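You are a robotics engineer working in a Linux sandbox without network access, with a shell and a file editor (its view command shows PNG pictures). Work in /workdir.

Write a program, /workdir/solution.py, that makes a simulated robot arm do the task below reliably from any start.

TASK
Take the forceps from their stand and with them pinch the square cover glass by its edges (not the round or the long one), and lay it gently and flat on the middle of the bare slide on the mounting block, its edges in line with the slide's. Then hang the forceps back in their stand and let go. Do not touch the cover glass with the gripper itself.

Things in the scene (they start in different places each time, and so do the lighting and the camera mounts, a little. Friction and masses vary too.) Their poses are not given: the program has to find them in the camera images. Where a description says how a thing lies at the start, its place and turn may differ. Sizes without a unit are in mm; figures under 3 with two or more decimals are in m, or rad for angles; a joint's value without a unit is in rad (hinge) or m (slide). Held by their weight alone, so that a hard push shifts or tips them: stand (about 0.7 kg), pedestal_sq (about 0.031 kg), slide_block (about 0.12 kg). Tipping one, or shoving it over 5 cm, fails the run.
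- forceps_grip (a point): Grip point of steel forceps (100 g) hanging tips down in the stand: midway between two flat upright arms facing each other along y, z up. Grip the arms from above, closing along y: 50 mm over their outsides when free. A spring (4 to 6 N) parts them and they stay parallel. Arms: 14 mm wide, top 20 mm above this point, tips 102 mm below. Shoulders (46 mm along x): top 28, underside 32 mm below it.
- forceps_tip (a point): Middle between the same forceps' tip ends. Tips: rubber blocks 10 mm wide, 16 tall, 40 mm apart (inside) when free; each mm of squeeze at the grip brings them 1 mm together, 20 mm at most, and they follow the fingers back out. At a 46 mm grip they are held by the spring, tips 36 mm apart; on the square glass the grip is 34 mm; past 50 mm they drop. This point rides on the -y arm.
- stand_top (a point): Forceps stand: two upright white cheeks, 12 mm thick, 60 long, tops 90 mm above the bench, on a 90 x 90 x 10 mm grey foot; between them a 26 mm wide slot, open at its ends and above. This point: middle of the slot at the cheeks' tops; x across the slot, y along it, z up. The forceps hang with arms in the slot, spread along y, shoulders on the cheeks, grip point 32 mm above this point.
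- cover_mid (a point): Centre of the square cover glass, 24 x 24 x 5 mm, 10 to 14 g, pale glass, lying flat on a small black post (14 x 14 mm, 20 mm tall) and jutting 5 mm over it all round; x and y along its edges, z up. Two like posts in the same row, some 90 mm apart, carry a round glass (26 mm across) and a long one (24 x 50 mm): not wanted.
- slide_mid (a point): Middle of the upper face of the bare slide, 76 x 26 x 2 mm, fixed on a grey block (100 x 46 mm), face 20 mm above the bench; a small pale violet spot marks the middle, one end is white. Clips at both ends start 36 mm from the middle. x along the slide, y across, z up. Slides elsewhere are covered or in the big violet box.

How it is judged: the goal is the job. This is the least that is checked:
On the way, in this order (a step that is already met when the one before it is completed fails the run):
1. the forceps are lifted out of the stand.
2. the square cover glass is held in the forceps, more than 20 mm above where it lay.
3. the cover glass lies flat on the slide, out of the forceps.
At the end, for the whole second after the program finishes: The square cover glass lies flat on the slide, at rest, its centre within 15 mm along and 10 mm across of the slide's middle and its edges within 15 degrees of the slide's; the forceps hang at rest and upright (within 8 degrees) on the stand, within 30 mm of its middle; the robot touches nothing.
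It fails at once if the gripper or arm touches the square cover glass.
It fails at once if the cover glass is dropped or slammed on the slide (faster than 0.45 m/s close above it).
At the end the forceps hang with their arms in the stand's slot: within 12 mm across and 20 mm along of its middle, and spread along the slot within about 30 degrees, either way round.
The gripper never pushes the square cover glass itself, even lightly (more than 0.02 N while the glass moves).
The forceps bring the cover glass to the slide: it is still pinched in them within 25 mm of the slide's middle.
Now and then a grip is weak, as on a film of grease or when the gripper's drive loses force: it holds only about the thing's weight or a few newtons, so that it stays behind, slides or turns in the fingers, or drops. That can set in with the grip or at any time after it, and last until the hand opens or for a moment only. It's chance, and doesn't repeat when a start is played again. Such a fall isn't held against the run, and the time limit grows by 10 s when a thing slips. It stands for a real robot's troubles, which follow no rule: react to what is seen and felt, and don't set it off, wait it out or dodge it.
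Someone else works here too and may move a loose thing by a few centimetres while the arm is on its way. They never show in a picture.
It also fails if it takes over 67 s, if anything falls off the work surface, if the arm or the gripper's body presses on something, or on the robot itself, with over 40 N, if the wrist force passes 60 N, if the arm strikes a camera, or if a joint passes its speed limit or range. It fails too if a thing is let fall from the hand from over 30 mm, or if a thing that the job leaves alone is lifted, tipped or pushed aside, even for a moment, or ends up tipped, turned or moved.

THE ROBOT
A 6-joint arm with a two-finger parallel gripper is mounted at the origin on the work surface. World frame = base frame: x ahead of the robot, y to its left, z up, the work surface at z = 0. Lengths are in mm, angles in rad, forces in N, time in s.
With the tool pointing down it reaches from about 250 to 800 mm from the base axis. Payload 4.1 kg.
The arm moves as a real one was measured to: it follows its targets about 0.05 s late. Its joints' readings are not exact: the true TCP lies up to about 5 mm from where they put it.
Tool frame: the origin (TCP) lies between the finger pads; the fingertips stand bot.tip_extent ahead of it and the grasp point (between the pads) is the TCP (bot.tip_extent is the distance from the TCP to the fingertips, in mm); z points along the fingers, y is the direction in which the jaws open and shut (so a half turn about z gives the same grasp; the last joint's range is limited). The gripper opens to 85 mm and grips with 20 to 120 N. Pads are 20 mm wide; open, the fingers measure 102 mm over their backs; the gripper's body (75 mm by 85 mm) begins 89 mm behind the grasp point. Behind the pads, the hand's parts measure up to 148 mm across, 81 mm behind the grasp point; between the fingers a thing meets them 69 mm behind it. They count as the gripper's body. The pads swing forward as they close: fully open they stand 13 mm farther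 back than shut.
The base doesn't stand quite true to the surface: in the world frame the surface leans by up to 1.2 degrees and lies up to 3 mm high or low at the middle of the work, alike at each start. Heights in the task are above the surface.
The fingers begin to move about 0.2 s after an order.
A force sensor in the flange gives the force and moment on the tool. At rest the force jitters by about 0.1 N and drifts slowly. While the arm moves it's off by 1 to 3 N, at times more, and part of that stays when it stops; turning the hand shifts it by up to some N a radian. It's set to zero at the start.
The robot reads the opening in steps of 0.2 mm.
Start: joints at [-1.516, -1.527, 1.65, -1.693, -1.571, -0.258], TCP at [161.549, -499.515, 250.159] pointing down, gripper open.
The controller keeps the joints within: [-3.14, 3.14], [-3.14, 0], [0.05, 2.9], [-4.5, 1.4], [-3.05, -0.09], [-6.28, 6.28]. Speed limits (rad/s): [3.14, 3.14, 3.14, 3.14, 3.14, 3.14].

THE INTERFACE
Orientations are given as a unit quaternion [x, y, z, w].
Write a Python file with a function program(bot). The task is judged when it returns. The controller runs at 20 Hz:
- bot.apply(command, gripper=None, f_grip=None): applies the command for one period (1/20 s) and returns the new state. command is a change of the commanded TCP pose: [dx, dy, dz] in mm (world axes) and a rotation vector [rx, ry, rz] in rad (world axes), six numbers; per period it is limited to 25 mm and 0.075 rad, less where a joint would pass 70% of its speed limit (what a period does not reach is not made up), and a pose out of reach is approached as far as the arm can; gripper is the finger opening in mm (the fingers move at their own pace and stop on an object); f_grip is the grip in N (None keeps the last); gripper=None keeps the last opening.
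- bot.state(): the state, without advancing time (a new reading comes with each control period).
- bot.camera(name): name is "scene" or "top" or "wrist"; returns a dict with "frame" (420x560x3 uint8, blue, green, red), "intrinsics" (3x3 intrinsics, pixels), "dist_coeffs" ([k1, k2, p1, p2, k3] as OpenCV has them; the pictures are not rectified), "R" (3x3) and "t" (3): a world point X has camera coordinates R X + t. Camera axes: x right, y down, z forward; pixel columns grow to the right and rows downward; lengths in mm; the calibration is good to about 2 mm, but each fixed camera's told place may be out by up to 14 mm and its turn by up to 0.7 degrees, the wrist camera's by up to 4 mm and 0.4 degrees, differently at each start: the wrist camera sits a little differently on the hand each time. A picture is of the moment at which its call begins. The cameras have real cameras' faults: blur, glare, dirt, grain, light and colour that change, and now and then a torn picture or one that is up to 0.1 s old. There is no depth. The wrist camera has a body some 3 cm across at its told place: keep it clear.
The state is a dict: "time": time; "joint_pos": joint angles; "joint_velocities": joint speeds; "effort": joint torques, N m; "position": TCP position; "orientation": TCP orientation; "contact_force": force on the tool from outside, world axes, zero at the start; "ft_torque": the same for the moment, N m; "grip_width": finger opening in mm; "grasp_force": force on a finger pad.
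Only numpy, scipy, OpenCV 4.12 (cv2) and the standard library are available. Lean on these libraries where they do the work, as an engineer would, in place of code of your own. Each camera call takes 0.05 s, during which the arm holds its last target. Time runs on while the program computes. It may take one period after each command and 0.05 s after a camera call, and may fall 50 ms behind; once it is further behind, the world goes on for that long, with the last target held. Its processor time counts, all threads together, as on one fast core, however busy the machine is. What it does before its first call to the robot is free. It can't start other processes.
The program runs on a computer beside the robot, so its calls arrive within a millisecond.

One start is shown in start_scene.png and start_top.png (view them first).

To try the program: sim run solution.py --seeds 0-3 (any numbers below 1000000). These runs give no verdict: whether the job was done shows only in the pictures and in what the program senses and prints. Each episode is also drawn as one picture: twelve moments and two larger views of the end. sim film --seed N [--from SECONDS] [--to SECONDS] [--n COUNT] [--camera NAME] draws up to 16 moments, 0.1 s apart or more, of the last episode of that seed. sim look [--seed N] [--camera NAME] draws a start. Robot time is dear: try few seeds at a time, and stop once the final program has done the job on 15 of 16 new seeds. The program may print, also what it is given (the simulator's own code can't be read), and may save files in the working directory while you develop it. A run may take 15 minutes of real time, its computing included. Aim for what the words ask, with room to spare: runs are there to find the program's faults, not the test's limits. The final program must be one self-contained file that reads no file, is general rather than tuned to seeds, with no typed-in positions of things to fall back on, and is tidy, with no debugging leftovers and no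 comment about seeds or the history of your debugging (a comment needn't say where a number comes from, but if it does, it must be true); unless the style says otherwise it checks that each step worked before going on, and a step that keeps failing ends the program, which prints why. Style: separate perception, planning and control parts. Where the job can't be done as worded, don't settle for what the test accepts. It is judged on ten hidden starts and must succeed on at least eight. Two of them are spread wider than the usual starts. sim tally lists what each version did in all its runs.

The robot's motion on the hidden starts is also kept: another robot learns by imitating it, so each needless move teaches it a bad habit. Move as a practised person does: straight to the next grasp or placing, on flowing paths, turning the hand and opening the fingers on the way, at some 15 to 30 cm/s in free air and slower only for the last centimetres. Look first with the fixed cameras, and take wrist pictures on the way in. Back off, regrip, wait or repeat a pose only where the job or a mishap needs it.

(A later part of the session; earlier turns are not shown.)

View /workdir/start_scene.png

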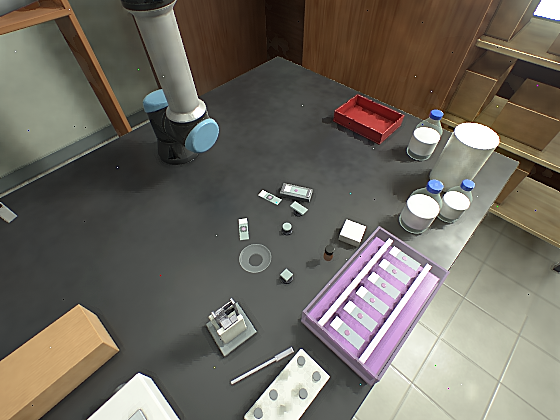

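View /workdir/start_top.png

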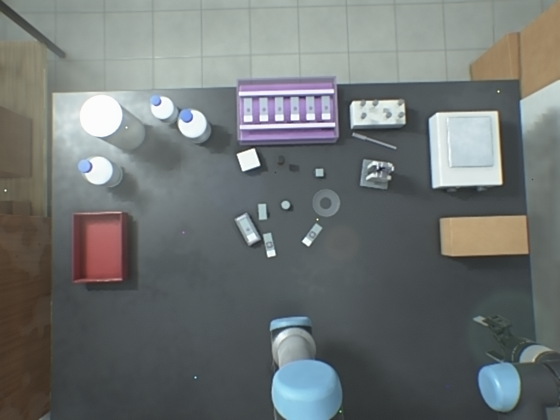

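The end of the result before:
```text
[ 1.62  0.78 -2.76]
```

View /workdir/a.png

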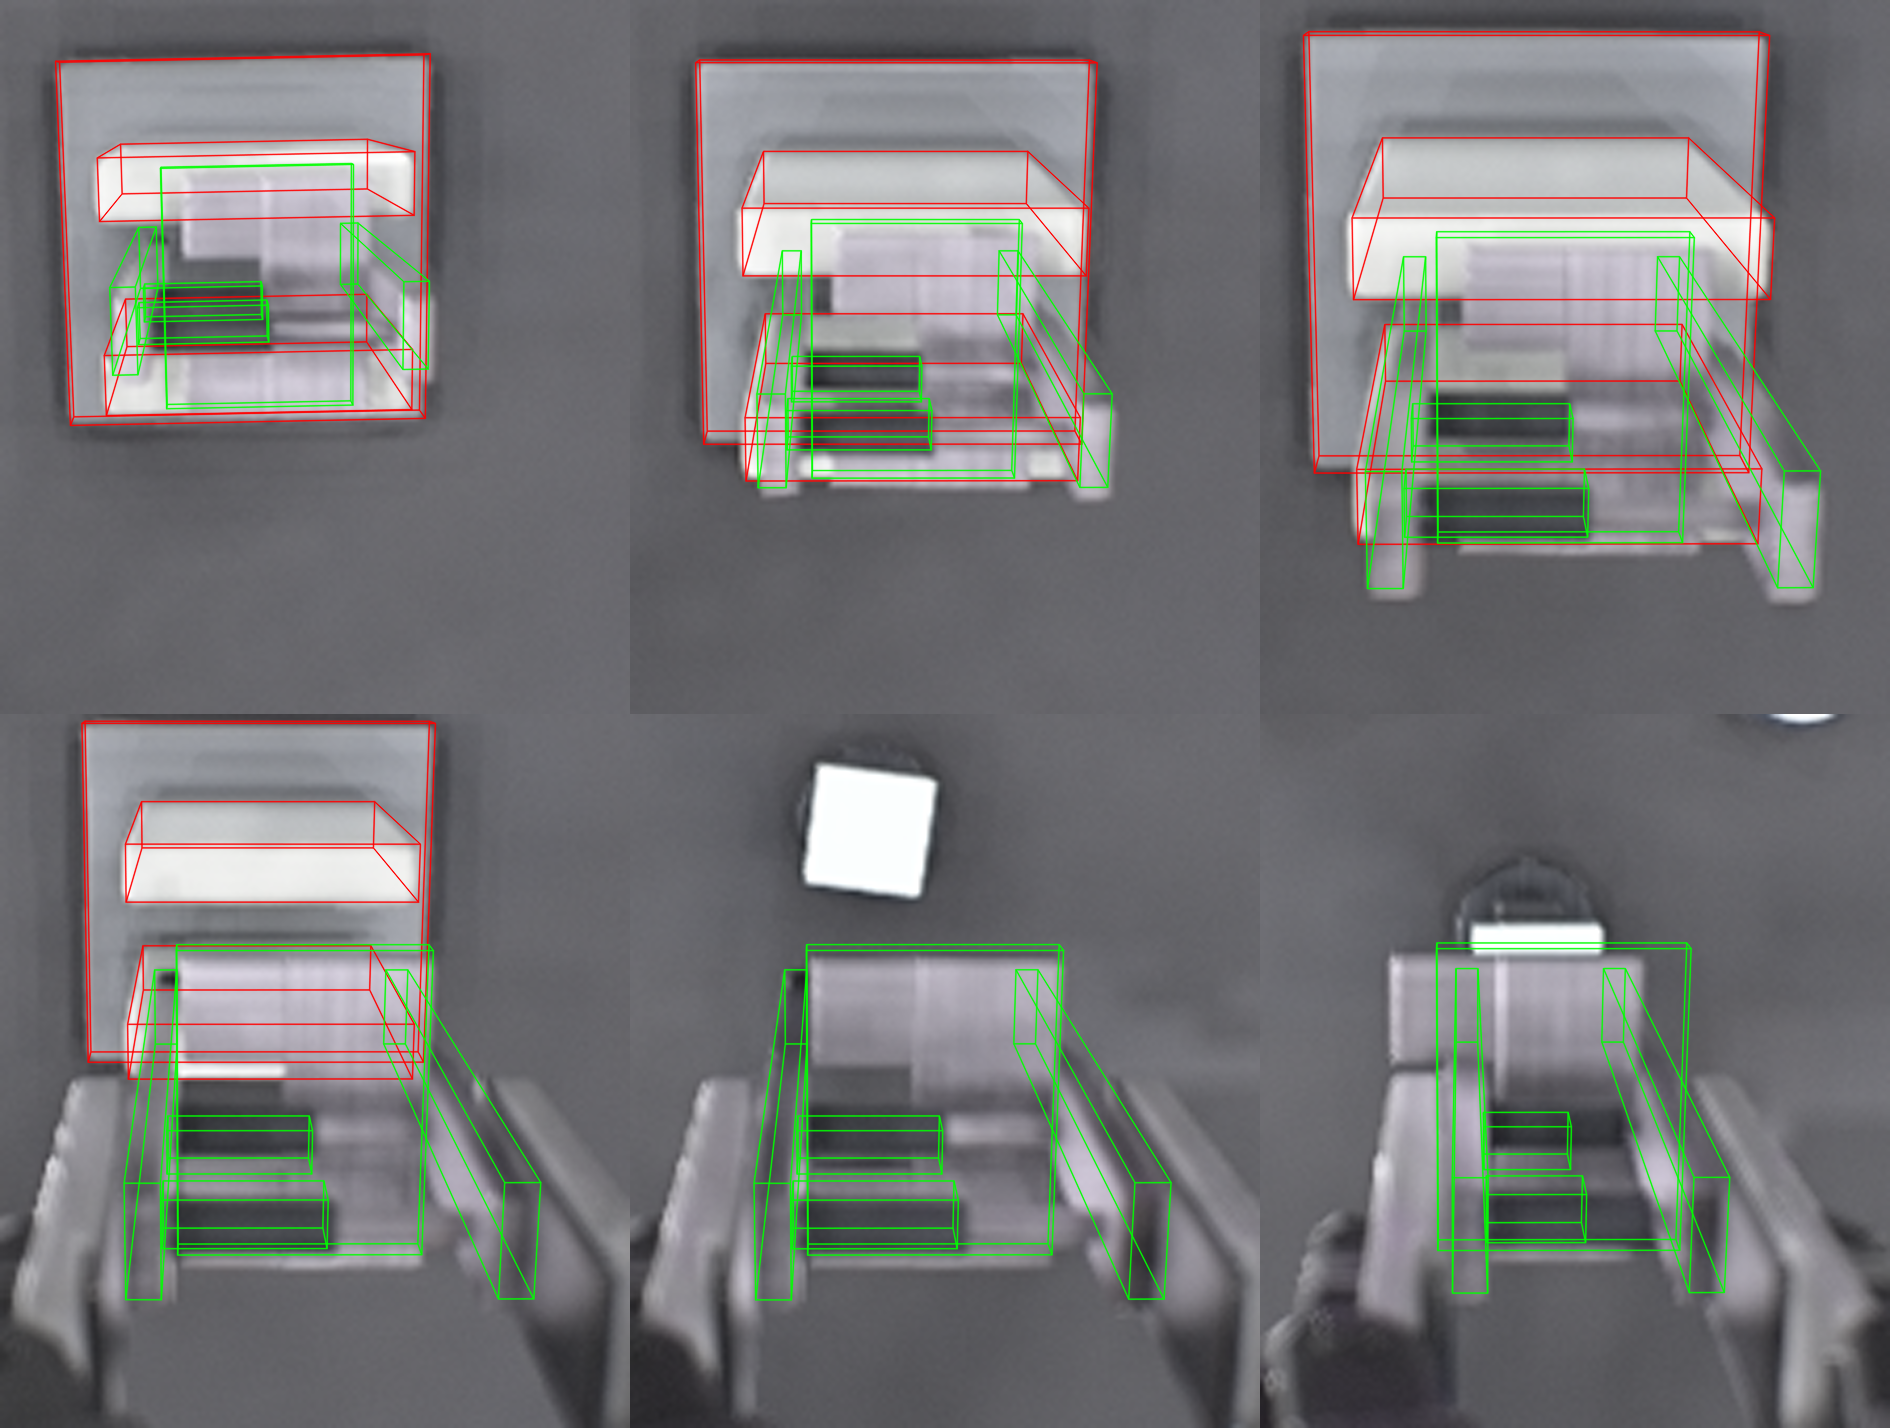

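```bash
cd /workdir; cat > solution.py <<'E'
"""Lay the square cover glass on the bare slide with the forceps, then hang them back.

Lengths are in mm and angles in rad. Everything is worked out in the bench frame (z = 0 on
the work surface). The hand frame is the tool frame turned over, so that its z points up.
"""
import itertools
from dataclasses import dataclass

import cv2
import numpy as np
from numpy.linalg import inv, norm
from scipy.spatial.transform import Rotation

cv2.setNumThreads(1)


# ------------------------------------------------------------------------------ geometry

def frame(position=(0, 0, 0), rotvec=(0, 0, 0)):
    T = np.eye(4)
    T[:3, :3] = Rotation.from_rotvec(rotvec).as_matrix()
    T[:3, 3] = position
    return T


def flat(x, y, z, yaw):
    return frame((x, y, z), (0, 0, yaw))


def carry(T, points):
    return points @ T[:3, :3].T + T[:3, 3]


def to_vector(T):
    """A frame as (x, y, z, roll, pitch, yaw)."""
    return np.r_[T[:3, 3], Rotation.from_matrix(T[:3, :3]).as_euler("xyz")]


def to_frame(q):
    return frame(q[:3], Rotation.from_euler("xyz", q[3:]).as_rotvec())


def yaw_of(T):
    return np.arctan2(T[1, 0], T[0, 0])


def wrap(angle, period):
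    return (angle + period / 2) % period - period / 2


def turned_near(T, yaw, period):
    """Of the equivalent frames of a symmetric thing, the one whose heading is nearest yaw."""
    return flat(*T[:3, 3], yaw + wrap(yaw_of(T) - yaw, period))


def apart(A, B):
    return norm(A[:2, 3] - B[:2, 3])


def box(x, y, z):
    """An axis-aligned box as its lowest and highest corner."""
    return np.sort(np.array([x, y, z], float), axis=1).T


# The lean of the work surface against the robot's base, which is the same at each start:
# a plane fitted to fingertip touches across the bench.
BENCH = frame((0, 0, 13.46), (0.00045, 0.01927, 0))
TURN_OVER = frame(rotvec=(np.pi, 0, 0))

GRIP_HEIGHT = 122.0     # forceps' grip point above the bench when they hang in the stand
TIP_LENGTH = 102.0      # grip point to tip ends
CHEEK_HEIGHT = 90.0
POST_HEIGHT = 20.0
SLIDE_HEIGHT = 20.0
GLASS_THICKNESS = 5.0

OPEN, FREE, HOLD, PINCH = 85.0, 50.0, 46.0, 31.5    # finger openings
GRIP_FORCE = 25.0


def pad_reach(width):
    """How far forward the pads have swung on their links at a finger opening."""
    return np.sqrt(57.0 ** 2 - (width / 2 - 6.5) ** 2)


class Mishap(Exception):
    """A step did not work out."""


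# ---------------------------------------------------------------------------- perception

class Edges:
    """Points along straight edges, each with the direction of its brighter side (or zero)."""

    def __init__(self, segments, spacing):
        rows = []
        for a, b, bright in segments:
            a, b = np.array(a, float), np.array(b, float)
            count = max(2, int(norm(b - a) / spacing))
            rows += [(a + (b - a) * (i + 1) / (count + 1), (b - a) / norm(b - a), bright)
                     for i in range(count)]
        self.points, self.along, self.bright = np.array(rows, float).transpose(1, 0, 2)


def rim(solid, brighter=1):
    """The edges of a box's top face, brighter inside (1) or either way (0)."""
    (x0, y0, _), (x1, y1, z) = solid
    return [((x0, y0, z), (x1, y0, z), (0, brighter, 0)), ((x0, y1, z), (x1, y1, z), (0, -brighter, 0)),
            ((x0, y0, z), (x0, y1, z), (brighter, 0, 0)), ((x1, y0, z), (x1, y1, z), (-brighter, 0, 0))]


def uprights(solid):
    return [((x, y, solid[0, 2]), (x, y, solid[1, 2]), (0, 0, 0)) for x in solid[:, 0] for y in solid[:, 1]]


def forceps_solids(width):
    """Shoulders, the space between the arms, and the two arms, about the grip point."""
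    shoulder = 46 - width / 2
    return [box((-23, 23), (-shoulder, shoulder), (-32, -28)), box((-3, 3), (-20, 20), (-16, 16))] + [
        box((-7, 7), (s * (width / 2 - 5), s * width / 2), (-TIP_LENGTH, 20)) for s in (1, -1)]


def hand_solids(width):
    """Pads, finger links and body, in the hand frame."""
    tip = -19 + pad_reach(0) - pad_reach(width)
    return [box((-38, 38), (-45, 45), (65, 100))] + [solid for s in (1, -1) for solid in (
        box((-11, 11), (s * width / 2, s * (width / 2 + 9)), (tip, 35)),
        box((-19, 19), (s * width / 2, s * (width / 2 + 32)), (tip + 42, 80)))]


@dataclass
class Model:
    """A thing on the bench: a bright rectangle to search for, and edges to fit."""
    name: str
    size: tuple         # of the rectangle
    height: float       # of the rectangle above the bench
    cell: float         # search resolution in wrist pictures
    period: float       # turn after which the thing looks the same
    least: float        # edge score needed to accept a sighting
    edges: Edges
    solids: list


FOOT = box((-45, 45), (-45, 45), (0, 10))
CHEEKS = [box((13 * s, 25 * s), (-30, 30), (10, CHEEK_HEIGHT)) for s in (1, -1)]
STAND_EDGES = Edges(rim(FOOT) + [e for c in CHEEKS for e in rim(c) + uprights(c)], 4)
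HUNG_SOLIDS = [s + (0, 0, GRIP_HEIGHT) for s in forceps_solids(FREE)]
FULL_STAND = Model("stand with the forceps", (90, 90), 10, 2.5, np.pi, 0.42, STAND_EDGES, CHEEKS + HUNG_SOLIDS)
EMPTY_STAND = Model("stand", (90, 90), 10, 2.5, np.pi, 0.42, STAND_EDGES, CHEEKS)
SLIDE = Model("slide", (100, 46), SLIDE_HEIGHT - 2, 2.0, np.pi, 0.42,
              Edges(rim(box((-50, 50), (-23, 23), (0, SLIDE_HEIGHT - 2)))
                    + rim(box((-34, 34), (-13, 13), (0, SLIDE_HEIGHT)))[:2], 2.5), [])


def glass_model(underside):
    top = underside + GLASS_THICKNESS
    return Model("square cover glass", (24, 24), top, 1.5, np.pi / 2, 0.62,
                 Edges(rim(box((-12, 12), (-12, 12), (underside, top))), 1.2), [])


GLASS = glass_model(POST_HEIGHT)
SHOULDER_EDGES = [((x, -11, -28), (x, 11, -28), (0, 0, 0)) for x in (23, -23)]
HUNG_FORCEPS = Edges(SHOULDER_EDGES + [e for arm in forceps_solids(FREE)[2:]
                                       for e in rim(arm, 0) + uprights(arm + [(0, 0, 74), (0, 0, 0)])], 2)
# The dark sleeves of the two guide rods between the arms, by their outlines as the wrist camera sees them.
HELD_FORCEPS = Edges(SHOULDER_EDGES + [((3 * s, -10, z - s), (3 * s, 10, z - s), (s, 0, 0))
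                                       for z in (12, -15) for s in (1, -1)], 1)
# The dark inner faces of the open pads.
PADS = Edges([edge for y in (42.7, -42.7) for edge in (
    ((11, y, -6), (11, y, 31), (1, 0, 0)), ((-11, y, -6), (-11, y, 31), (-1, 0, 0)),
    ((-11, y, -6), (11, y, -6), (0, 0, -1)))], 1)


def sample(image, pixels):
    pixels = pixels.astype(np.float32)
    return cv2.remap(image, pixels[..., 0], pixels[..., 1], cv2.INTER_LINEAR)


def blocked(eye, points, solids):
    """Which points have one of the boxes between them and the eye."""
    ray = (eye - points)[:, None, None]
    t = (np.array(solids) - points[:, None, None]) / np.where(np.abs(ray) < 1e-6, 1e-6, ray)
    enter, leave = t.min(2).max(2), t.max(2).min(2)
    return ((leave > np.maximum(enter, 0) + 2e-3) & (enter < 1)).any(1)


class View:
    """A picture as a field of edge directions, which exposure hardly affects, with its camera."""

    def __init__(self, shot):
        self.K, self.distortion = np.array(shot["intrinsics"]), np.array(shot["dist_coeffs"])
        self.T = np.vstack([np.c_[shot["R"], shot["t"]], (0, 0, 0, 1)]) @ BENCH
        grey = cv2.medianBlur(cv2.cvtColor(shot["frame"], cv2.COLOR_BGR2GRAY), 3)
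        grey = cv2.GaussianBlur(grey.astype(np.float32), (0, 0), 0.9)
        gx, gy = (cv2.Sobel(grey, cv2.CV_32F, *axis, scale=1 / 8) for axis in ((1, 0), (0, 1)))
        strength = cv2.magnitude(gx, gy)
        grain = max(3.5 * float(np.median(strength[::5, ::5])), 1.5)
        scale = np.sqrt(cv2.dilate(strength, np.ones((5, 5), np.uint8)) ** 2 + grain ** 2)
        self.field = cv2.merge([gx / scale, gy / scale])
        self.clear = np.ones(grey.shape, np.float32)

    def project(self, points):
        c = carry(self.T, points)
        depth = np.maximum(c[..., 2], 1.0)
        x, y = c[..., 0] / depth, c[..., 1] / depth
        k1, k2, p1, p2, k3 = self.distortion
        r2 = np.minimum(x * x + y * y, 1.5)
        k = 1 + r2 * (k1 + r2 * (k2 + r2 * k3))
        u = x * k + 2 * p1 * x * y + p2 * (r2 + 2 * x * x)
        v = y * k + 2 * p2 * x * y + p1 * (r2 + 2 * y * y)
        return np.stack([self.K[0, 0] * u + self.K[0, 2], self.K[1, 1] * v + self.K[1, 2]], -1)

    def cover(self, T, solids):
        """Leave out the parts of the picture that these boxes hide."""
        for solid in solids:
            corners = self.project(carry(T, np.array(list(itertools.product(*solid.T)))))
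            hull = cv2.convexHull(np.rint(corners).astype(np.int32))
            cv2.fillConvexPoly(self.clear, hull, 0)
            cv2.polylines(self.clear, [hull], True, 0, 7)

    def rectangles(self, centre, radius, cell, model, count):
        """The frames of the likeliest bright rectangles of the model's size around a centre."""
        n = int((radius + max(model.size) / 2) / cell) + 2
        X, Y = np.meshgrid(*[np.arange(-n, n + 1) * cell] * 2)
        pixels = self.project(np.dstack([X + centre[0], Y + centre[1], np.full_like(X, model.height)]))
        clear = sample(self.clear, pixels)
        field = sample(self.field, pixels)
        slope = np.dstack([(field * np.gradient(pixels, axis=axis)).sum(2) for axis in (1, 0)])
        slope *= (clear * norm(field, axis=2) / (norm(slope, axis=2) + 1e-6))[..., None]
        plan = np.dstack([slope, 0.4 * (1 - clear)]).astype(np.float32)

        a, b = np.array(model.size) / 2 / cell
        period = np.pi / 2 if a == b else np.pi
        yaws = np.linspace(0, period, int(period * max(a, b) / 2) + 2, endpoint=False)
        scores = []
        for yaw in yaws:
            M = cv2.getRotationMatrix2D((n, n), np.degrees(yaw), 1)
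            gx, gy, unseen = cv2.split(cv2.warpAffine(plan, M, X.shape))
            gx, gy = M[0, 0] * gx + M[0, 1] * gy, M[1, 0] * gx + M[1, 1] * gy
            gx, gy = np.float32(gx), np.float32(gy)
            power = gx * gx + gy * gy + 1e-6
            sides = [cv2.warpAffine(cv2.blur(unseen + s * g, window), np.c_[np.eye(2), s * shift], X.shape)
                     for g, window, shift in ((gx * gx * gx / power, (1, 2 * int(0.9 * b) + 1), np.array([a, 0])),
                                              (gy * gy * gy / power, (2 * int(0.9 * a) + 1, 1), np.array([0, b])))
                     for s in (1, -1)]
            score = 0.2 * sum(sides) + 0.2 * np.minimum.reduce(sides)
            scores.append(cv2.warpAffine(score, cv2.invertAffineTransform(M), X.shape))
        scores = np.array(scores)
        # A disc scores alike at every turn, which counts against it.
        best = scores.max(0) - 0.5 * np.maximum(scores.min(0), 0)
        best[(np.hypot(X, Y) > radius) | ~within_reach(X + centre[0], Y + centre[1])] = -1
        found = []
        for _ in range(count):
            i, j = np.unravel_index(best.argmax(), best.shape)
            found.append(flat(centre[0] + X[i, j], centre[1] + Y[i, j], 0, yaws[scores[:, i, j].argmax()]))
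            cv2.circle(best, (int(j), int(i)), int(20 / cell), -1, -1)
        return found

    def fit(self, T, edges, reach, solids=(), levels=3):
        """Move a frame until its edges lie on the picture's.

        reach maps the free axes (0-2 shifts, 3-5 turns, in T) to how far to search along them.
        Returns the frame, the edge score (0 to 1) and the share of the edges that is in sight.
        """
        keep = sample(self.clear, self.project(carry(T, edges.points))[None])[0] > 0.5
        if len(solids):
            keep &= ~blocked(inv(self.T @ T)[:3, 3], edges.points, solids)
        if keep.sum() < 10:
            return T, 0.0, 0.0
        points, along, bright = edges.points[keep], edges.along[keep], edges.bright[keep]
        steps = np.array([np.eye(6)[axis] * size for axis, size in reach.items()])
        for level in range(levels):
            pixels = self.project(carry(T, points))
            tangent = self.project(carry(T, points + along)) - pixels
            length = norm(tangent, axis=1) + 1e-9
            normal = tangent[:, ::-1] * (1, -1) / length[:, None]

            def across(moved):
                return ((self.project(moved) - pixels) * normal).sum(1)

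            side = np.sign(across(carry(T, points + bright)))[:, None]
            shift = np.array([across(carry(T @ frame(s[:3], s[3:]), points)) for s in steps])
            span = np.abs(shift).sum(0).max()
            line = pixels[:, None] + np.linspace(-span, span, 101)[:, None] * normal[:, None]
            profile = (sample(self.field, line) * normal[:, None]).sum(2)
            profile = np.where(side == 0, np.abs(profile), profile * side)
            ticks = np.linspace(-1, 1, (7 if level else 9) if len(steps) == 3 else 31)
            grid = np.stack(np.meshgrid(*[ticks] * len(steps)), -1).reshape(-1, len(steps))
            index = np.rint((grid @ shift / span + 1) * 50).astype(int)
            score = profile[np.arange(len(points)), index] @ (length / length.sum())
            best = grid[score.argmax()] @ steps
            T = T @ frame(best[:3], best[3:])
            steps = steps * (0.3 if len(steps) == 3 else 0.1)
        return T, score.max(), keep.mean()

    def match(self, model, guess, slack, levels=3):
        """Fit a model near a guess, trying both ways round if its rectangle leaves that open."""
        ways = (0, np.pi / 2) if model.size[0] == model.size[1] and model.period == np.pi else (0,)
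        reach = {0: slack, 1: slack, 5: 1.5 * slack / max(model.size)}
        return max((self.fit(guess @ flat(0, 0, 0, way), model.edges, reach, model.solids, levels) for way in ways),
                   key=lambda result: result[1])


def within_reach(x, y):
    return (np.hypot(x, y) > 230) & (np.hypot(x, y) < 790)


class Eyes:
    """Finds the things: roughly with the fixed cameras, then exactly with the wrist camera."""

    def __init__(self, bot):
        self.bot = bot
        self.mount = np.eye(4)      # the hand's frame as the wrist camera sees it, against its true one

    def survey(self, models):
        """For each model, its candidate frames, the likeliest first."""
        top, side = View(self.bot.camera("top")), View(self.bot.camera("scene"))
        results = []
        for model in models:
            rated = []
            for guess in top.rectangles((400, 0), 560, 2 * model.cell, model, 4):
                T, score, _ = top.match(model, guess, 3 * model.cell, 2)
                second = side.rectangles(T[:2, 3], 38, model.cell, model, 1)[0]
                rated.append((score + 0.5 * side.match(model, second, 3 * model.cell, 1)[1], T))
            results.append([T for _, T in sorted(rated, key=lambda pair: -pair[0])])
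        return results

    def wrist(self):
        """A wrist view and the hand's frame when it was taken."""
        hand = hand_frame(self.bot.state())
        view = View(self.bot.camera("wrist"))
        view.T = view.T @ hand @ self.mount @ inv(hand)
        return view, hand

    def calibrate(self):
        """Correct the wrist camera's told place from where it sees the open pads."""
        shifts = []
        for _ in range(3):
            view, hand = self.wrist()
            shifts.append((inv(hand) @ view.fit(hand, PADS, {0: 6, 1: 6, 2: 6})[0])[:3, 3])
        self.mount = self.mount @ frame(np.median(shifts, axis=0))

    @staticmethod
    def locate(view, model, near, radius):
        """The model's frame within a radius of another, or None if it does not show."""
        best, top = None, model.least
        for guess in view.rectangles(near[:2, 3], radius, model.cell, model, 2):
            T, score, share = view.match(model, guess, 1.6 * model.cell)
            if score > top and share > 0.25:
                best, top = T, score
        return best


def hand_frame(state):
    return inv(BENCH) @ frame(state["position"], Rotation.from_quat(state["orientation"]).as_rotvec()) @ TURN_OVER
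E
cat > t1.py <<'E'
from solution import *
import pickle,glob,time
np.set_printoptions(precision=2,suppress=True,linewidth=200)
D=[pickle.load(open(f,'rb')) for f in sorted(glob.glob('d/cap_*.pkl'))]
f=lambda T:'[%d %d %d]'%(*T[:2,3],np.degrees(wrap(yaw_of(T),np.pi)))
for d in D:
    t=time.time();top,side=View(d['top']),View(d['scene'])
    for model in (FULL_STAND,GLASS,SLIDE):
        o=[]
        for guess in top.rectangles((400, 0), 560, 2 * model.cell, model, 4):
            T, score, _ = top.match(model, guess, 3 * model.cell, 2)
            second = side.rectangles(T[:2, 3], 38, model.cell, model, 1)[0]
            S,s2,_=side.match(model, second, 3 * model.cell, 1)
            o.append('%s %.2f %.2f %d'%(f(T),score,s2,np.degrees(wrap(yaw_of(S)-yaw_of(T),model.period))))
        print(model.name[:6],*o,'%.2f'%(time.time()-t),sep=' | ')
E
python3 t1.py
```

```text
stand  | [435 310 -25] 0.62 0.56 1 | [477 -92 18] 0.28 0.30 75 | [438 -541 88] 0.30 0.22 -88 | [405 -540 88] 0.25 0.26 1 | 0.17
square | [602 -57 -2] 0.85 0.81 -1 | [442 -70 49] 0.67 0.66 2 | [401 -41 49] 0.67 0.62 6 | [495 -27 0] 0.77 0.75 -45 | 0.28
slide | [485 -115 14] 0.77 0.72 1 | [456 302 64] 0.41 0.17 6 | [604 124 84] 0.33 0.18 2 | [408 -547 0] 0.31 0.26 89 | 0.50
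stand  | [485 -176 22] 0.74 0.61 0 | [429 -519 -88] 0.30 0.30 88 | [430 -550 89] 0.30 0.29 -89 | [393 -550 88] 0.29 0.18 89 | 0.12
square | [617 147 0] 0.79 0.83 0 | [396 389 -16] 0.64 0.54 1 | [396 121 37] 0.73 0.47 17 | [358 88 36] 0.73 0.39 -16 | 0.21
slide | [428 386 -6] 0.74 0.70 0 | [424 -524 0] 0.36 0.34 0 | [624 -474 0] 0.35 0.22 21 | [422 -495 0] 0.31 0.33 0 | 0.43
stand  | [504 165 -21] 0.72 0.58 0 | [450 -542 -90] 0.29 0.30 -89 | [441 -159 -38] 0.31 0.33 4 | [412 -541 88] 0.28 0.29 -88 | 0.12
square | [684 172 16] 0.81 0.80 6 | [389 66 15] 0.70 0.69 -4 | [435 -111 19] 0.69 0.72 -1 | [435 82 15] 0.67 0.71 2 | 0.21
slide | [421 -176 -31] 0.79 0.83 0 | [413 -138 59] 0.30 0.83 89 | [444 -549 1] 0.26 0.28 87 | [444 -519 1] 0.26 0.30 -1 | 0.44
stand  | [466 -351 4] 0.73 0.64 0 | [412 283 70] 0.30 0.22 80 | [400 -558 -89] 0.28 0.21 89 | [430 330 -29] 0.21 0.30 -81 | 0.12
square | [583 -28 -9] 0.80 0.82 5 | [637 -93 -8] 0.77 0.75 8 | [374 76 18] 0.65 0.70 0 | [380 -84 40] 0.64 0.73 4 | 0.21
slide | [419 302 -23] 0.73 0.67 2 | [489 -353 -85] 0.45 0.26 89 | [462 -327 3] 0.21 0.27 -9 | [439 -356 87] 0.40 0.26 86 | 0.44
stand  | [374 -286 -11] 0.73 0.64 0 | [431 -536 -88] 0.35 0.30 -1 | [396 -536 88] 0.28 0.26 1 | [441 241 61] 0.28 0.25 80 | 0.12
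square | [424 -181 -1] 0.82 0.78 -6 | [429 -67 47] 0.73 0.76 -3 | [410 34 13] 0.72 0.71 -2 | [457 50 13] 0.71 0.73 4 | 0.20
slide | [449 259 -31] 0.73 0.68 0 | [780 -121 89] 0.21 0.39 1 | [428 -543 -1] 0.32 0.28 3 | [676 54 6] 0.40 0.26 -9 | 0.41
stand  | [602 142 -21] 0.68 0.62 1 | [422 -535 1] 0.34 0.33 -1 | [784 -122 -5] 0.32 0.38 5 | [789 122 3] 0.35 0.29 -1 | 0.13
square | [412 34 1] 0.68 0.67 5 | [554 -117 37] 0.82 0.86 7 | [461 41 1] 0.67 0.67 5 | [466 -88 39] 0.68 0.78 1 | 0.22
slide | [518 -179 -23] 0.70 0.77 1 | [616 -491 -1] 0.42 0.40 1 | [394 -539 -1] 0.33 0.35 1 | [590 -518 -87] 0.37 0.41 87 | 0.46
stand  | [445 294 -5] 0.69 0.48 -2 | [435 -551 -88] 0.29 0.28 0 | [545 -284 -9] 0.24 0.29 0 | [548 -243 79] 0.31 0.30 -88 | 0.13
square | [412 139 0] 0.83 0.33 40 | [462 -93 33] 0.74 0.80 7 | [461 108 36] 0.73 0.60 1 | [510 -255 0] 0.63 0.60 -14 | 0.22
slide | [545 -261 -12] 0.79 0.75 1 | [458 -551 -87] 0.37 0.27 -2 | [783 -122 -88] 0.19 0.38 0 | [780 116 -89] 0.16 0.30 0 | 0.46
stand  | [392 -205 -13] 0.73 0.62 -1 | [441 -545 -89] 0.32 0.21 -88 | [405 -545 0] 0.30 0.27 -89 | [675 -138 -36] 0.33 0.26 -77 | 0.13
square | [644 -34 30] 0.82 0.85 0 | [443 -79 27] 0.69 0.79 1 | [379 80 21] 0.67 0.76 1 | [569 -84 1] 0.79 0.76 -1 | 0.23
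slide | [415 257 22] 0.66 0.60 0 | [436 -521 2] 0.37 0.30 87 | [409 -522 1] 0.35 0.31 89 | [716 212 36] 0.27 0.38 3 | 0.47
stand  | [566 -257 14] 0.68 0.62 0 | [449 -535 -88] 0.29 0.29 -89 | [412 -535 87] 0.27 0.30 -86 | [701 -87 0] 0.29 0.25 -90 | 0.13
square | [666 55 -3] 0.74 0.81 3 | [474 -72 33] 0.60 0.77 7 | [552 82 -1] 0.75 0.76 -43 | [418 54 27] 0.60 0.72 1 | 0.22
slide | [496 289 28] 0.63 0.72 2 | [443 -511 -1] 0.32 0.32 1 | [419 -510 -1] 0.32 0.32 1 | [544 -264 -78] 0.37 0.26 -86 | 0.44
stand  | [483 238 13] 0.69 0.60 1 | [435 -553 -90] 0.30 0.26 -89 | [486 -216 83] 0.29 0.23 0 | [398 -553 -90] 0.27 0.26 -89 | 0.14
square | [538 15 0] 0.83 0.79 -8 | [423 -98 17] 0.71 0.66 1 | [431 49 27] 0.72 0.67 -2 | [474 73 26] 0.72 0.67 -3 | 0.24
slide | [485 -236 -8] 0.81 0.72 0 | [427 -528 1] 0.27 0.31 -1 | [402 -559 0] 0.28 0.30 0 | [459 235 -74] 0.33 0.12 -23 | 0.48
stand  | [541 240 -18] 0.73 0.58 1 | [433 -536 -90] 0.31 0.29 -88 | [562 -147 -60] 0.30 0.33 0 | [398 -536 0] 0.29 0.29 1 | 0.14
square | [610 -6 48] 0.82 0.83 3 | [568 -94 0] 0.78 0.77 -22 | [458 73 17] 0.62 0.69 1 | [535 50 -8] 0.61 0.65 4 | 0.23
slide | [573 -165 23] 0.75 0.78 0 | [715 108 1] 0.29 0.23 4 | [428 -512 0] 0.32 0.28 0 | [782 -117 -88] 0.15 0.34 -1 | 0.49
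stand  | [447 295 -23] 0.67 0.63 1 | [425 -543 -89] 0.27 0.31 -88 | [784 123 3] 0.37 0.25 83 | [784 -125 1] 0.36 0.37 -1 | 0.14
square | [467 -18 4] 0.81 0.84 3 | [439 96 39] 0.71 0.75 1 | [396 -123 31] 0.71 0.78 1 | [401 64 37] 0.71 0.79 -3 | 0.24
slide | [415 -250 -24] 0.71 0.77 0 | [469 287 65] 0.37 0.31 85 | [484 195 50] 0.38 0.17 -10 | [769 118 88] 0.15 0.25 0 | 0.47
stand  | [518 -214 -16] 0.70 0.64 0 | [435 -529 88] 0.37 0.34 -88 | [674 60 0] 0.34 0.21 -88 | [723 -20 89] 0.19 0.24 -1 | 0.13
square | [476 115 34] 0.81 0.80 0 | [475 -106 45] 0.73 0.81 3 | [394 74 36] 0.73 0.72 -2 | [436 -72 48] 0.73 0.68 -3 | 0.23
slide | [503 400 -26] 0.74 0.67 1 | [496 -209 73] 0.37 0.25 2 | [430 -503 -1] 0.37 0.31 1 | [525 489 44] 0.40 0.28 26 | 0.46
stand  | [583 -88 -12] 0.74 0.67 0 | [447 -535 -90] 0.31 0.31 -89 | [541 -79 -12] 0.27 0.66 0 | [699 -118 9] 0.36 0.22 -5 | 0.15
square | [543 127 -8] 0.80 0.80 -2 | [502 259 45] 0.67 0.58 2 | [441 -48 49] 0.73 0.78 2 | [422 92 30] 0.73 0.74 0 | 0.25
slide | [528 240 -34] 0.68 0.70 0 | [560 -86 78] 0.39 0.29 -13 | [441 -510 -1] 0.30 0.27 1 | [417 -510 -1] 0.29 0.28 1 | 0.50
```

```bash
cd /workdir; python3 - <<'E'
s=open('solution.py').read()
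s=s.replace('''    solids: list

''','''    solids: list
    rivals: tuple = ()  # edges that look-alikes have and the thing has not

''',1)
s=s.replace('''    return Model("square cover glass", (24, 24), top, 1.5, np.pi / 2, 0.62,
                 Edges(rim(box((-12, 12), (-12, 12), (underside, top))), 1.2), [])
''','''    ways = [flat(0, 0, top, k * np.pi / 2) for k in range(4)]

    def placed(T, a, b, bright):
        return carry(T, np.array(a)), carry(T, np.array(b)), T[:3, :3] @ bright

    cut_corners = Edges([placed(T, (7, 11.3, 0), (11.3, 7, 0), (-1, -1, 0)) for T in ways], 1.2)
    longer = [Edges([placed(T, (16, 12.5 * s, 0), (28, 12.5 * s, 0), (0, -s, 0)) for s in (1, -1)], 1.2)
              for T in ways]
    return Model("square cover glass", (24, 24), top, 1.5, np.pi / 2, 0.55,
                 Edges(rim(box((-12, 12), (-12, 12), (underside, top))), 1.2), [], (cut_corners, *longer))
''')
s=s.replace('''        return max((self.fit(guess @ flat(0, 0, 0, way), model.edges, reach, model.solids, levels) for way in ways),
                   key=lambda result: result[1])
''','''        fits = [self.fit(guess @ flat(0, 0, 0, way), model.edges, reach, model.solids, levels) for way in ways]
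        T, score, share = max(fits, key=lambda result: result[1])
        doubt = max([0] + [self.support(T, edges) for edges in model.rivals])
        return T, score - 0.6 * doubt, share

    def support(self, T, edges):
        """How well the picture shows these edges just where they are."""
        pixels, brighter = (self.project(carry(T, p)) for p in (edges.points, edges.points + edges.bright))
        towards = (brighter - pixels) / norm(brighter - pixels, axis=1, keepdims=True)
        return np.mean((sample(self.field, pixels[None])[0] * towards).sum(1) * sample(self.clear, pixels[None])[0])
''')
open('solution.py','w').write(s)
E
python3 t1.py | grep square
cat > t2.py <<'E'
from solution import *
import pickle,glob,time
f=lambda T:'[%.1f %.1f %.1f]'%(*T[:2,3],np.degrees(wrap(yaw_of(T),np.pi)))
for k,fn,fix in ((0,'ex_0',(-.6,1.6,-2)),(1,'ex_1',(-1.8,-2.4,-.3)),(2,'ey',(1.6,.8,-2.7))):
  P=pickle.load(open('d/%s.pkl'%fn,'rb'))[0]
  for i,(tag,st,c) in enumerate(P[:12]):
    t=time.time();v=View(c);H=hand_frame(st);v.T=v.T@H@frame(fix)@inv(H);v.cover(H,hand_solids(st['grip_width']))
    held=k==2 and i>=4
    if held: v.cover(H,forceps_solids(st['grip_width']))
    m=FULL_STAND if tag[0] in 'sh' else EMPTY_STAND if tag in('up','back') else GLASS if tag[0] in 'gp' or tag=='lift' else SLIDE
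    o=[v.match(m,g,1.6*m.cell) for g in v.rectangles(H[:2,3],110,m.cell,m,3)]
    s=''
    if m is FULL_STAND:
        F,sc,sh=v.fit(o[0][0]@frame((0,0,122)),HUNG_FORCEPS,{0:5,1:5,5:.06},forceps_solids(50));s='%s %.2f'%(f(inv(o[0][0])@F),sc)
    print(k,tag,*['%s %.2f %.2f'%(f(a),b,c) for a,b,c in o],s,'%.3f'%(time.time()-t),sep=' | ')
E
python3 t2.py
```

```text
square | [602 -57 -2] 0.39 0.36 -1 | [442 -70 49] 0.30 0.22 2 | [401 -41 49] 0.34 0.17 6 | [495 -27 0] 0.22 0.29 -45 | 0.27
square | [617 147 0] 0.33 0.37 0 | [396 389 -16] 0.29 0.21 1 | [396 121 37] 0.33 0.04 17 | [358 88 36] 0.32 0.01 -16 | 0.27
square | [684 172 16] 0.35 0.39 6 | [389 66 15] 0.35 0.31 -4 | [435 -111 19] 0.33 0.33 -1 | [435 82 15] 0.29 0.26 2 | 0.25
square | [583 -28 -9] 0.36 0.38 5 | [637 -93 -8] 0.24 0.21 8 | [374 76 18] 0.23 0.27 0 | [380 -84 40] 0.24 0.25 4 | 0.23
square | [424 -181 -1] 0.34 0.38 -6 | [429 -67 47] 0.31 0.39 -3 | [410 34 13] 0.31 0.30 -2 | [457 50 13] 0.28 0.32 4 | 0.22
square | [412 34 1] 0.34 0.28 5 | [554 -117 37] 0.36 0.40 7 | [461 41 1] 0.31 0.24 5 | [466 -88 39] 0.29 0.33 1 | 0.22
square | [412 139 0] 0.32 0.11 40 | [462 -93 33] 0.36 0.41 7 | [461 108 36] 0.34 0.28 1 | [510 -255 0] 0.27 0.21 -14 | 0.26
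square | [644 -34 30] 0.36 0.38 0 | [443 -79 27] 0.28 0.40 1 | [379 80 21] 0.29 0.39 1 | [569 -84 1] 0.24 0.22 -1 | 0.23
square | [666 55 -3] 0.35 0.37 3 | [474 -72 33] 0.25 0.36 7 | [552 82 -1] 0.22 0.24 -43 | [418 54 27] 0.16 0.27 1 | 0.27
square | [538 15 0] 0.35 0.40 -8 | [423 -98 17] 0.34 0.18 1 | [431 49 27] 0.32 0.21 -2 | [474 73 26] 0.33 0.21 -3 | 0.25
square | [610 -6 48] 0.38 0.40 3 | [568 -94 0] 0.24 0.24 -22 | [458 73 17] 0.22 0.27 1 | [535 50 -8] 0.12 0.12 4 | 0.27
square | [467 -18 4] 0.32 0.37 3 | [439 96 39] 0.32 0.32 1 | [396 -123 31] 0.34 0.40 1 | [401 64 37] 0.34 0.38 -3 | 0.27
square | [476 115 34] 0.34 0.31 0 | [475 -106 45] 0.33 0.38 3 | [394 74 36] 0.33 0.33 -2 | [436 -72 48] 0.32 0.24 -3 | 0.25
square | [543 127 -8] 0.31 0.32 -2 | [502 259 45] 0.33 0.27 2 | [441 -48 49] 0.33 0.37 2 | [422 92 30] 0.31 0.26 0 | 0.27
0 | s300 | [425.2 306.7 -25.0] 0.61 0.61 | [407.4 315.3 -25.6] 0.41 0.44 | [357.7 357.2 -76.0] 0.18 0.04 | [2.0 2.2 2.1] 0.32 | 0.062
0 | s240 | [426.5 306.5 -25.4] 0.60 0.43 | [407.6 315.2 -25.8] 0.45 0.36 | [355.6 327.8 79.1] 0.44 0.05 | [-0.2 4.0 2.9] 0.35 | 0.055
0 | s200 | [426.1 305.9 -24.7] 0.57 0.40 | [407.4 314.6 -24.9] 0.47 0.33 | [364.9 327.1 73.4] 0.48 0.04 | [-0.5 3.6 4.8] 0.26 | 0.051
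0 | s165 | [426.1 305.9 -25.3] 0.57 0.35 | [408.0 314.7 -25.6] 0.52 0.23 | [377.0 345.1 61.9] 0.00 0.00 | [0.4 -6.9 4.3] 0.26 | 0.041
0 | soff | [425.7 306.7 -25.1] 0.49 0.69 | [314.5 409.0 24.6] 0.15 0.05 | [343.8 477.6 61.9] 0.00 0.00 | [-0.4 3.5 2.2] 0.32 | 0.045
0 | g200 | [595.0 -65.0 -6.4] 0.52 1.00 | [574.0 -70.1 33.1] 0.17 0.17 | [680.7 -106.1 -1.2] 0.35 1.00 |  | 0.027
0 | g122 | [597.3 -64.3 -4.0] 0.73 0.45 | [575.3 48.4 50.2] 0.55 0.21 | [588.8 2.9 44.7] 0.19 0.15 |  | 0.025
0 | g80 | [597.0 -64.0 -5.2] 0.48 1.00 | [541.9 -111.7 40.5] 0.14 0.16 | [538.6 -54.0 0.0] -0.06 0.00 |  | 0.027
0 | l200 | [480.5 -124.4 15.4] 0.71 0.66 | [426.3 -88.9 -74.6] 0.00 0.00 | [432.3 -108.9 -74.6] 0.00 0.00 |  | 0.075
0 | l122 | [480.5 -124.4 14.7] 0.72 0.46 | [467.8 -224.9 87.8] 0.00 0.00 | [429.8 -60.9 -65.9] 0.00 0.00 |  | 0.071
0 | w50 | [480.6 -124.4 14.9] 0.71 0.46 | [471.8 -225.0 -87.8] 0.00 0.00 | [427.8 -57.0 -61.5] 0.00 0.00 |  | 0.064
0 | w46 | [480.9 -124.5 15.6] 0.71 0.46 | [471.8 -224.9 -87.8] 0.00 0.00 | [433.8 -68.9 -74.6] 0.00 0.00 |  | 0.063
1 | s300 | [494.3 -197.4 23.2] 0.69 0.70 | [476.5 -205.8 23.7] 0.35 0.53 | [412.7 -238.6 67.8] 0.12 0.07 | [-3.1 3.8 -0.1] 0.65 | 0.061
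1 | s240 | [494.8 -196.8 23.0] 0.74 0.55 | [475.6 -205.3 -67.6] 0.46 0.50 | [430.4 -248.4 40.5] 0.36 0.07 | [-3.9 3.2 1.0] 0.61 | 0.054
1 | s200 | [494.7 -196.5 22.9] 0.76 0.49 | [475.5 -205.0 -66.7] 0.42 0.43 | [436.2 -229.6 -84.7] 0.39 0.05 | [-3.5 5.7 4.8] 0.50 | 0.053
1 | s165 | [494.7 -196.4 22.9] 0.79 0.43 | [475.7 -205.0 -66.8] 0.40 0.41 | [480.7 -257.4 86.5] 0.24 0.22 | [-3.5 5.2 4.2] 0.62 | 0.048
1 | soff | [494.7 -196.9 22.6] 0.73 0.70 | [398.8 -215.8 -67.5] 0.52 0.08 | [393.7 -199.3 70.3] 0.19 0.09 | [-2.5 3.3 -0.1] 0.66 | 0.045
1 | g200 | [633.0 130.9 -0.1] 0.80 1.00 | [580.3 200.6 0.0] -0.06 0.00 | [646.6 207.1 31.3] 0.19 1.00 |  | 0.024
1 | g122 | [632.9 130.9 0.0] 0.87 1.00 | [646.2 207.7 31.6] 0.18 1.00 | [626.9 238.7 31.9] 0.20 1.00 |  | 0.027
1 | g80 | [633.1 130.7 0.3] 0.88 1.00 | [554.1 150.5 0.0] -0.14 0.00 | [554.1 69.5 0.0] -0.02 0.00 |  | 0.022
1 | l200 | [441.9 373.2 -6.5] 0.89 0.85 | [354.3 385.1 57.1] 0.00 0.00 | [424.0 375.3 -6.6] 0.80 0.69 |  | 0.070
1 | l122 | [441.6 373.2 -6.3] 0.89 0.68 | [395.8 379.0 -87.8] 0.00 0.00 | [395.8 357.0 87.8] 0.00 0.00 |  | 0.060
1 | w50 | [441.7 373.2 -6.3] 0.89 0.68 | [395.8 369.1 -87.8] 0.00 0.00 | [395.8 391.1 87.8] 0.00 0.00 |  | 0.060
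1 | w46 | [441.7 373.2 -6.3] 0.89 0.68 | [395.8 369.1 -87.8] 0.00 0.00 | [395.8 391.1 87.8] 0.00 0.00 |  | 0.065
2 | s | [464.0 -347.2 3.9] 0.77 0.55 | [442.4 -348.5 -86.7] 0.43 0.53 | [375.3 -355.3 45.3] 0.13 0.05 | [4.7 -0.7 0.5] 0.53 | 0.056
2 | s170 | [463.5 -347.0 4.3] 0.82 0.36 | [443.3 -348.4 3.9] 0.64 0.24 | [432.2 -372.6 4.1] 0.42 0.14 | [2.7 3.2 -0.4] 0.91 | 0.046
2 | s124 | [463.9 -346.8 3.8] 0.85 0.32 | [443.4 -347.8 3.0] 0.62 0.14 | [429.2 -369.0 -85.7] 0.65 0.08 | [2.5 -6.9 1.1] 0.97 | 0.042
2 | held | [463.7 -346.6 3.5] 0.88 0.32 | [443.2 -348.2 4.0] 0.62 0.15 | [429.7 -375.5 -85.8] 0.59 0.08 | [2.7 -6.9 0.1] 0.97 | 0.042
2 | up | [463.4 -347.0 3.6] 0.90 0.40 | [443.0 -348.3 3.1] 0.71 0.22 | [424.6 -358.4 -50.3] 0.13 0.05 |  | 0.038
2 | g | [583.2 -22.6 -7.7] 0.74 1.00 | [543.4 -68.2 -3.4] 0.33 0.35 | [636.7 -89.0 -4.4] 0.04 1.00 |  | 0.026
2 | g | [583.1 -22.7 -7.2] 0.71 1.00 | [554.9 -31.2 40.4] 0.04 0.33 | [545.6 -76.5 11.9] 0.31 0.25 |  | 0.025
2 | g150 | [583.4 -22.4 -8.9] 0.89 0.35 | [573.0 -46.0 0.0] 0.00 0.00 | [574.5 87.5 33.7] 0.00 0.00 |  | 0.020
2 | g124 | [587.6 -33.3 -6.5] 0.04 0.39 | [584.9 -10.0 0.0] -0.01 0.00 | [577.4 83.0 33.7] 0.00 0.00 |  | 0.020
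2 | pinch | [585.1 -10.0 0.0] -0.01 0.00 | [587.3 -32.7 -11.9] 0.00 0.39 | [577.6 83.0 33.7] 0.00 0.00 |  | 0.021
2 | lift | [582.3 -15.1 56.4] 0.45 0.36 | [574.5 -35.5 78.7] -0.14 0.00 | [568.5 -64.0 0.0] -0.14 0.00 |  | 0.021
2 | back | [463.1 -347.1 3.8] 0.90 0.40 | [443.0 -348.3 3.1] 0.71 0.22 | [424.3 -347.8 -44.6] 0.13 0.05 |  | 0.037
```

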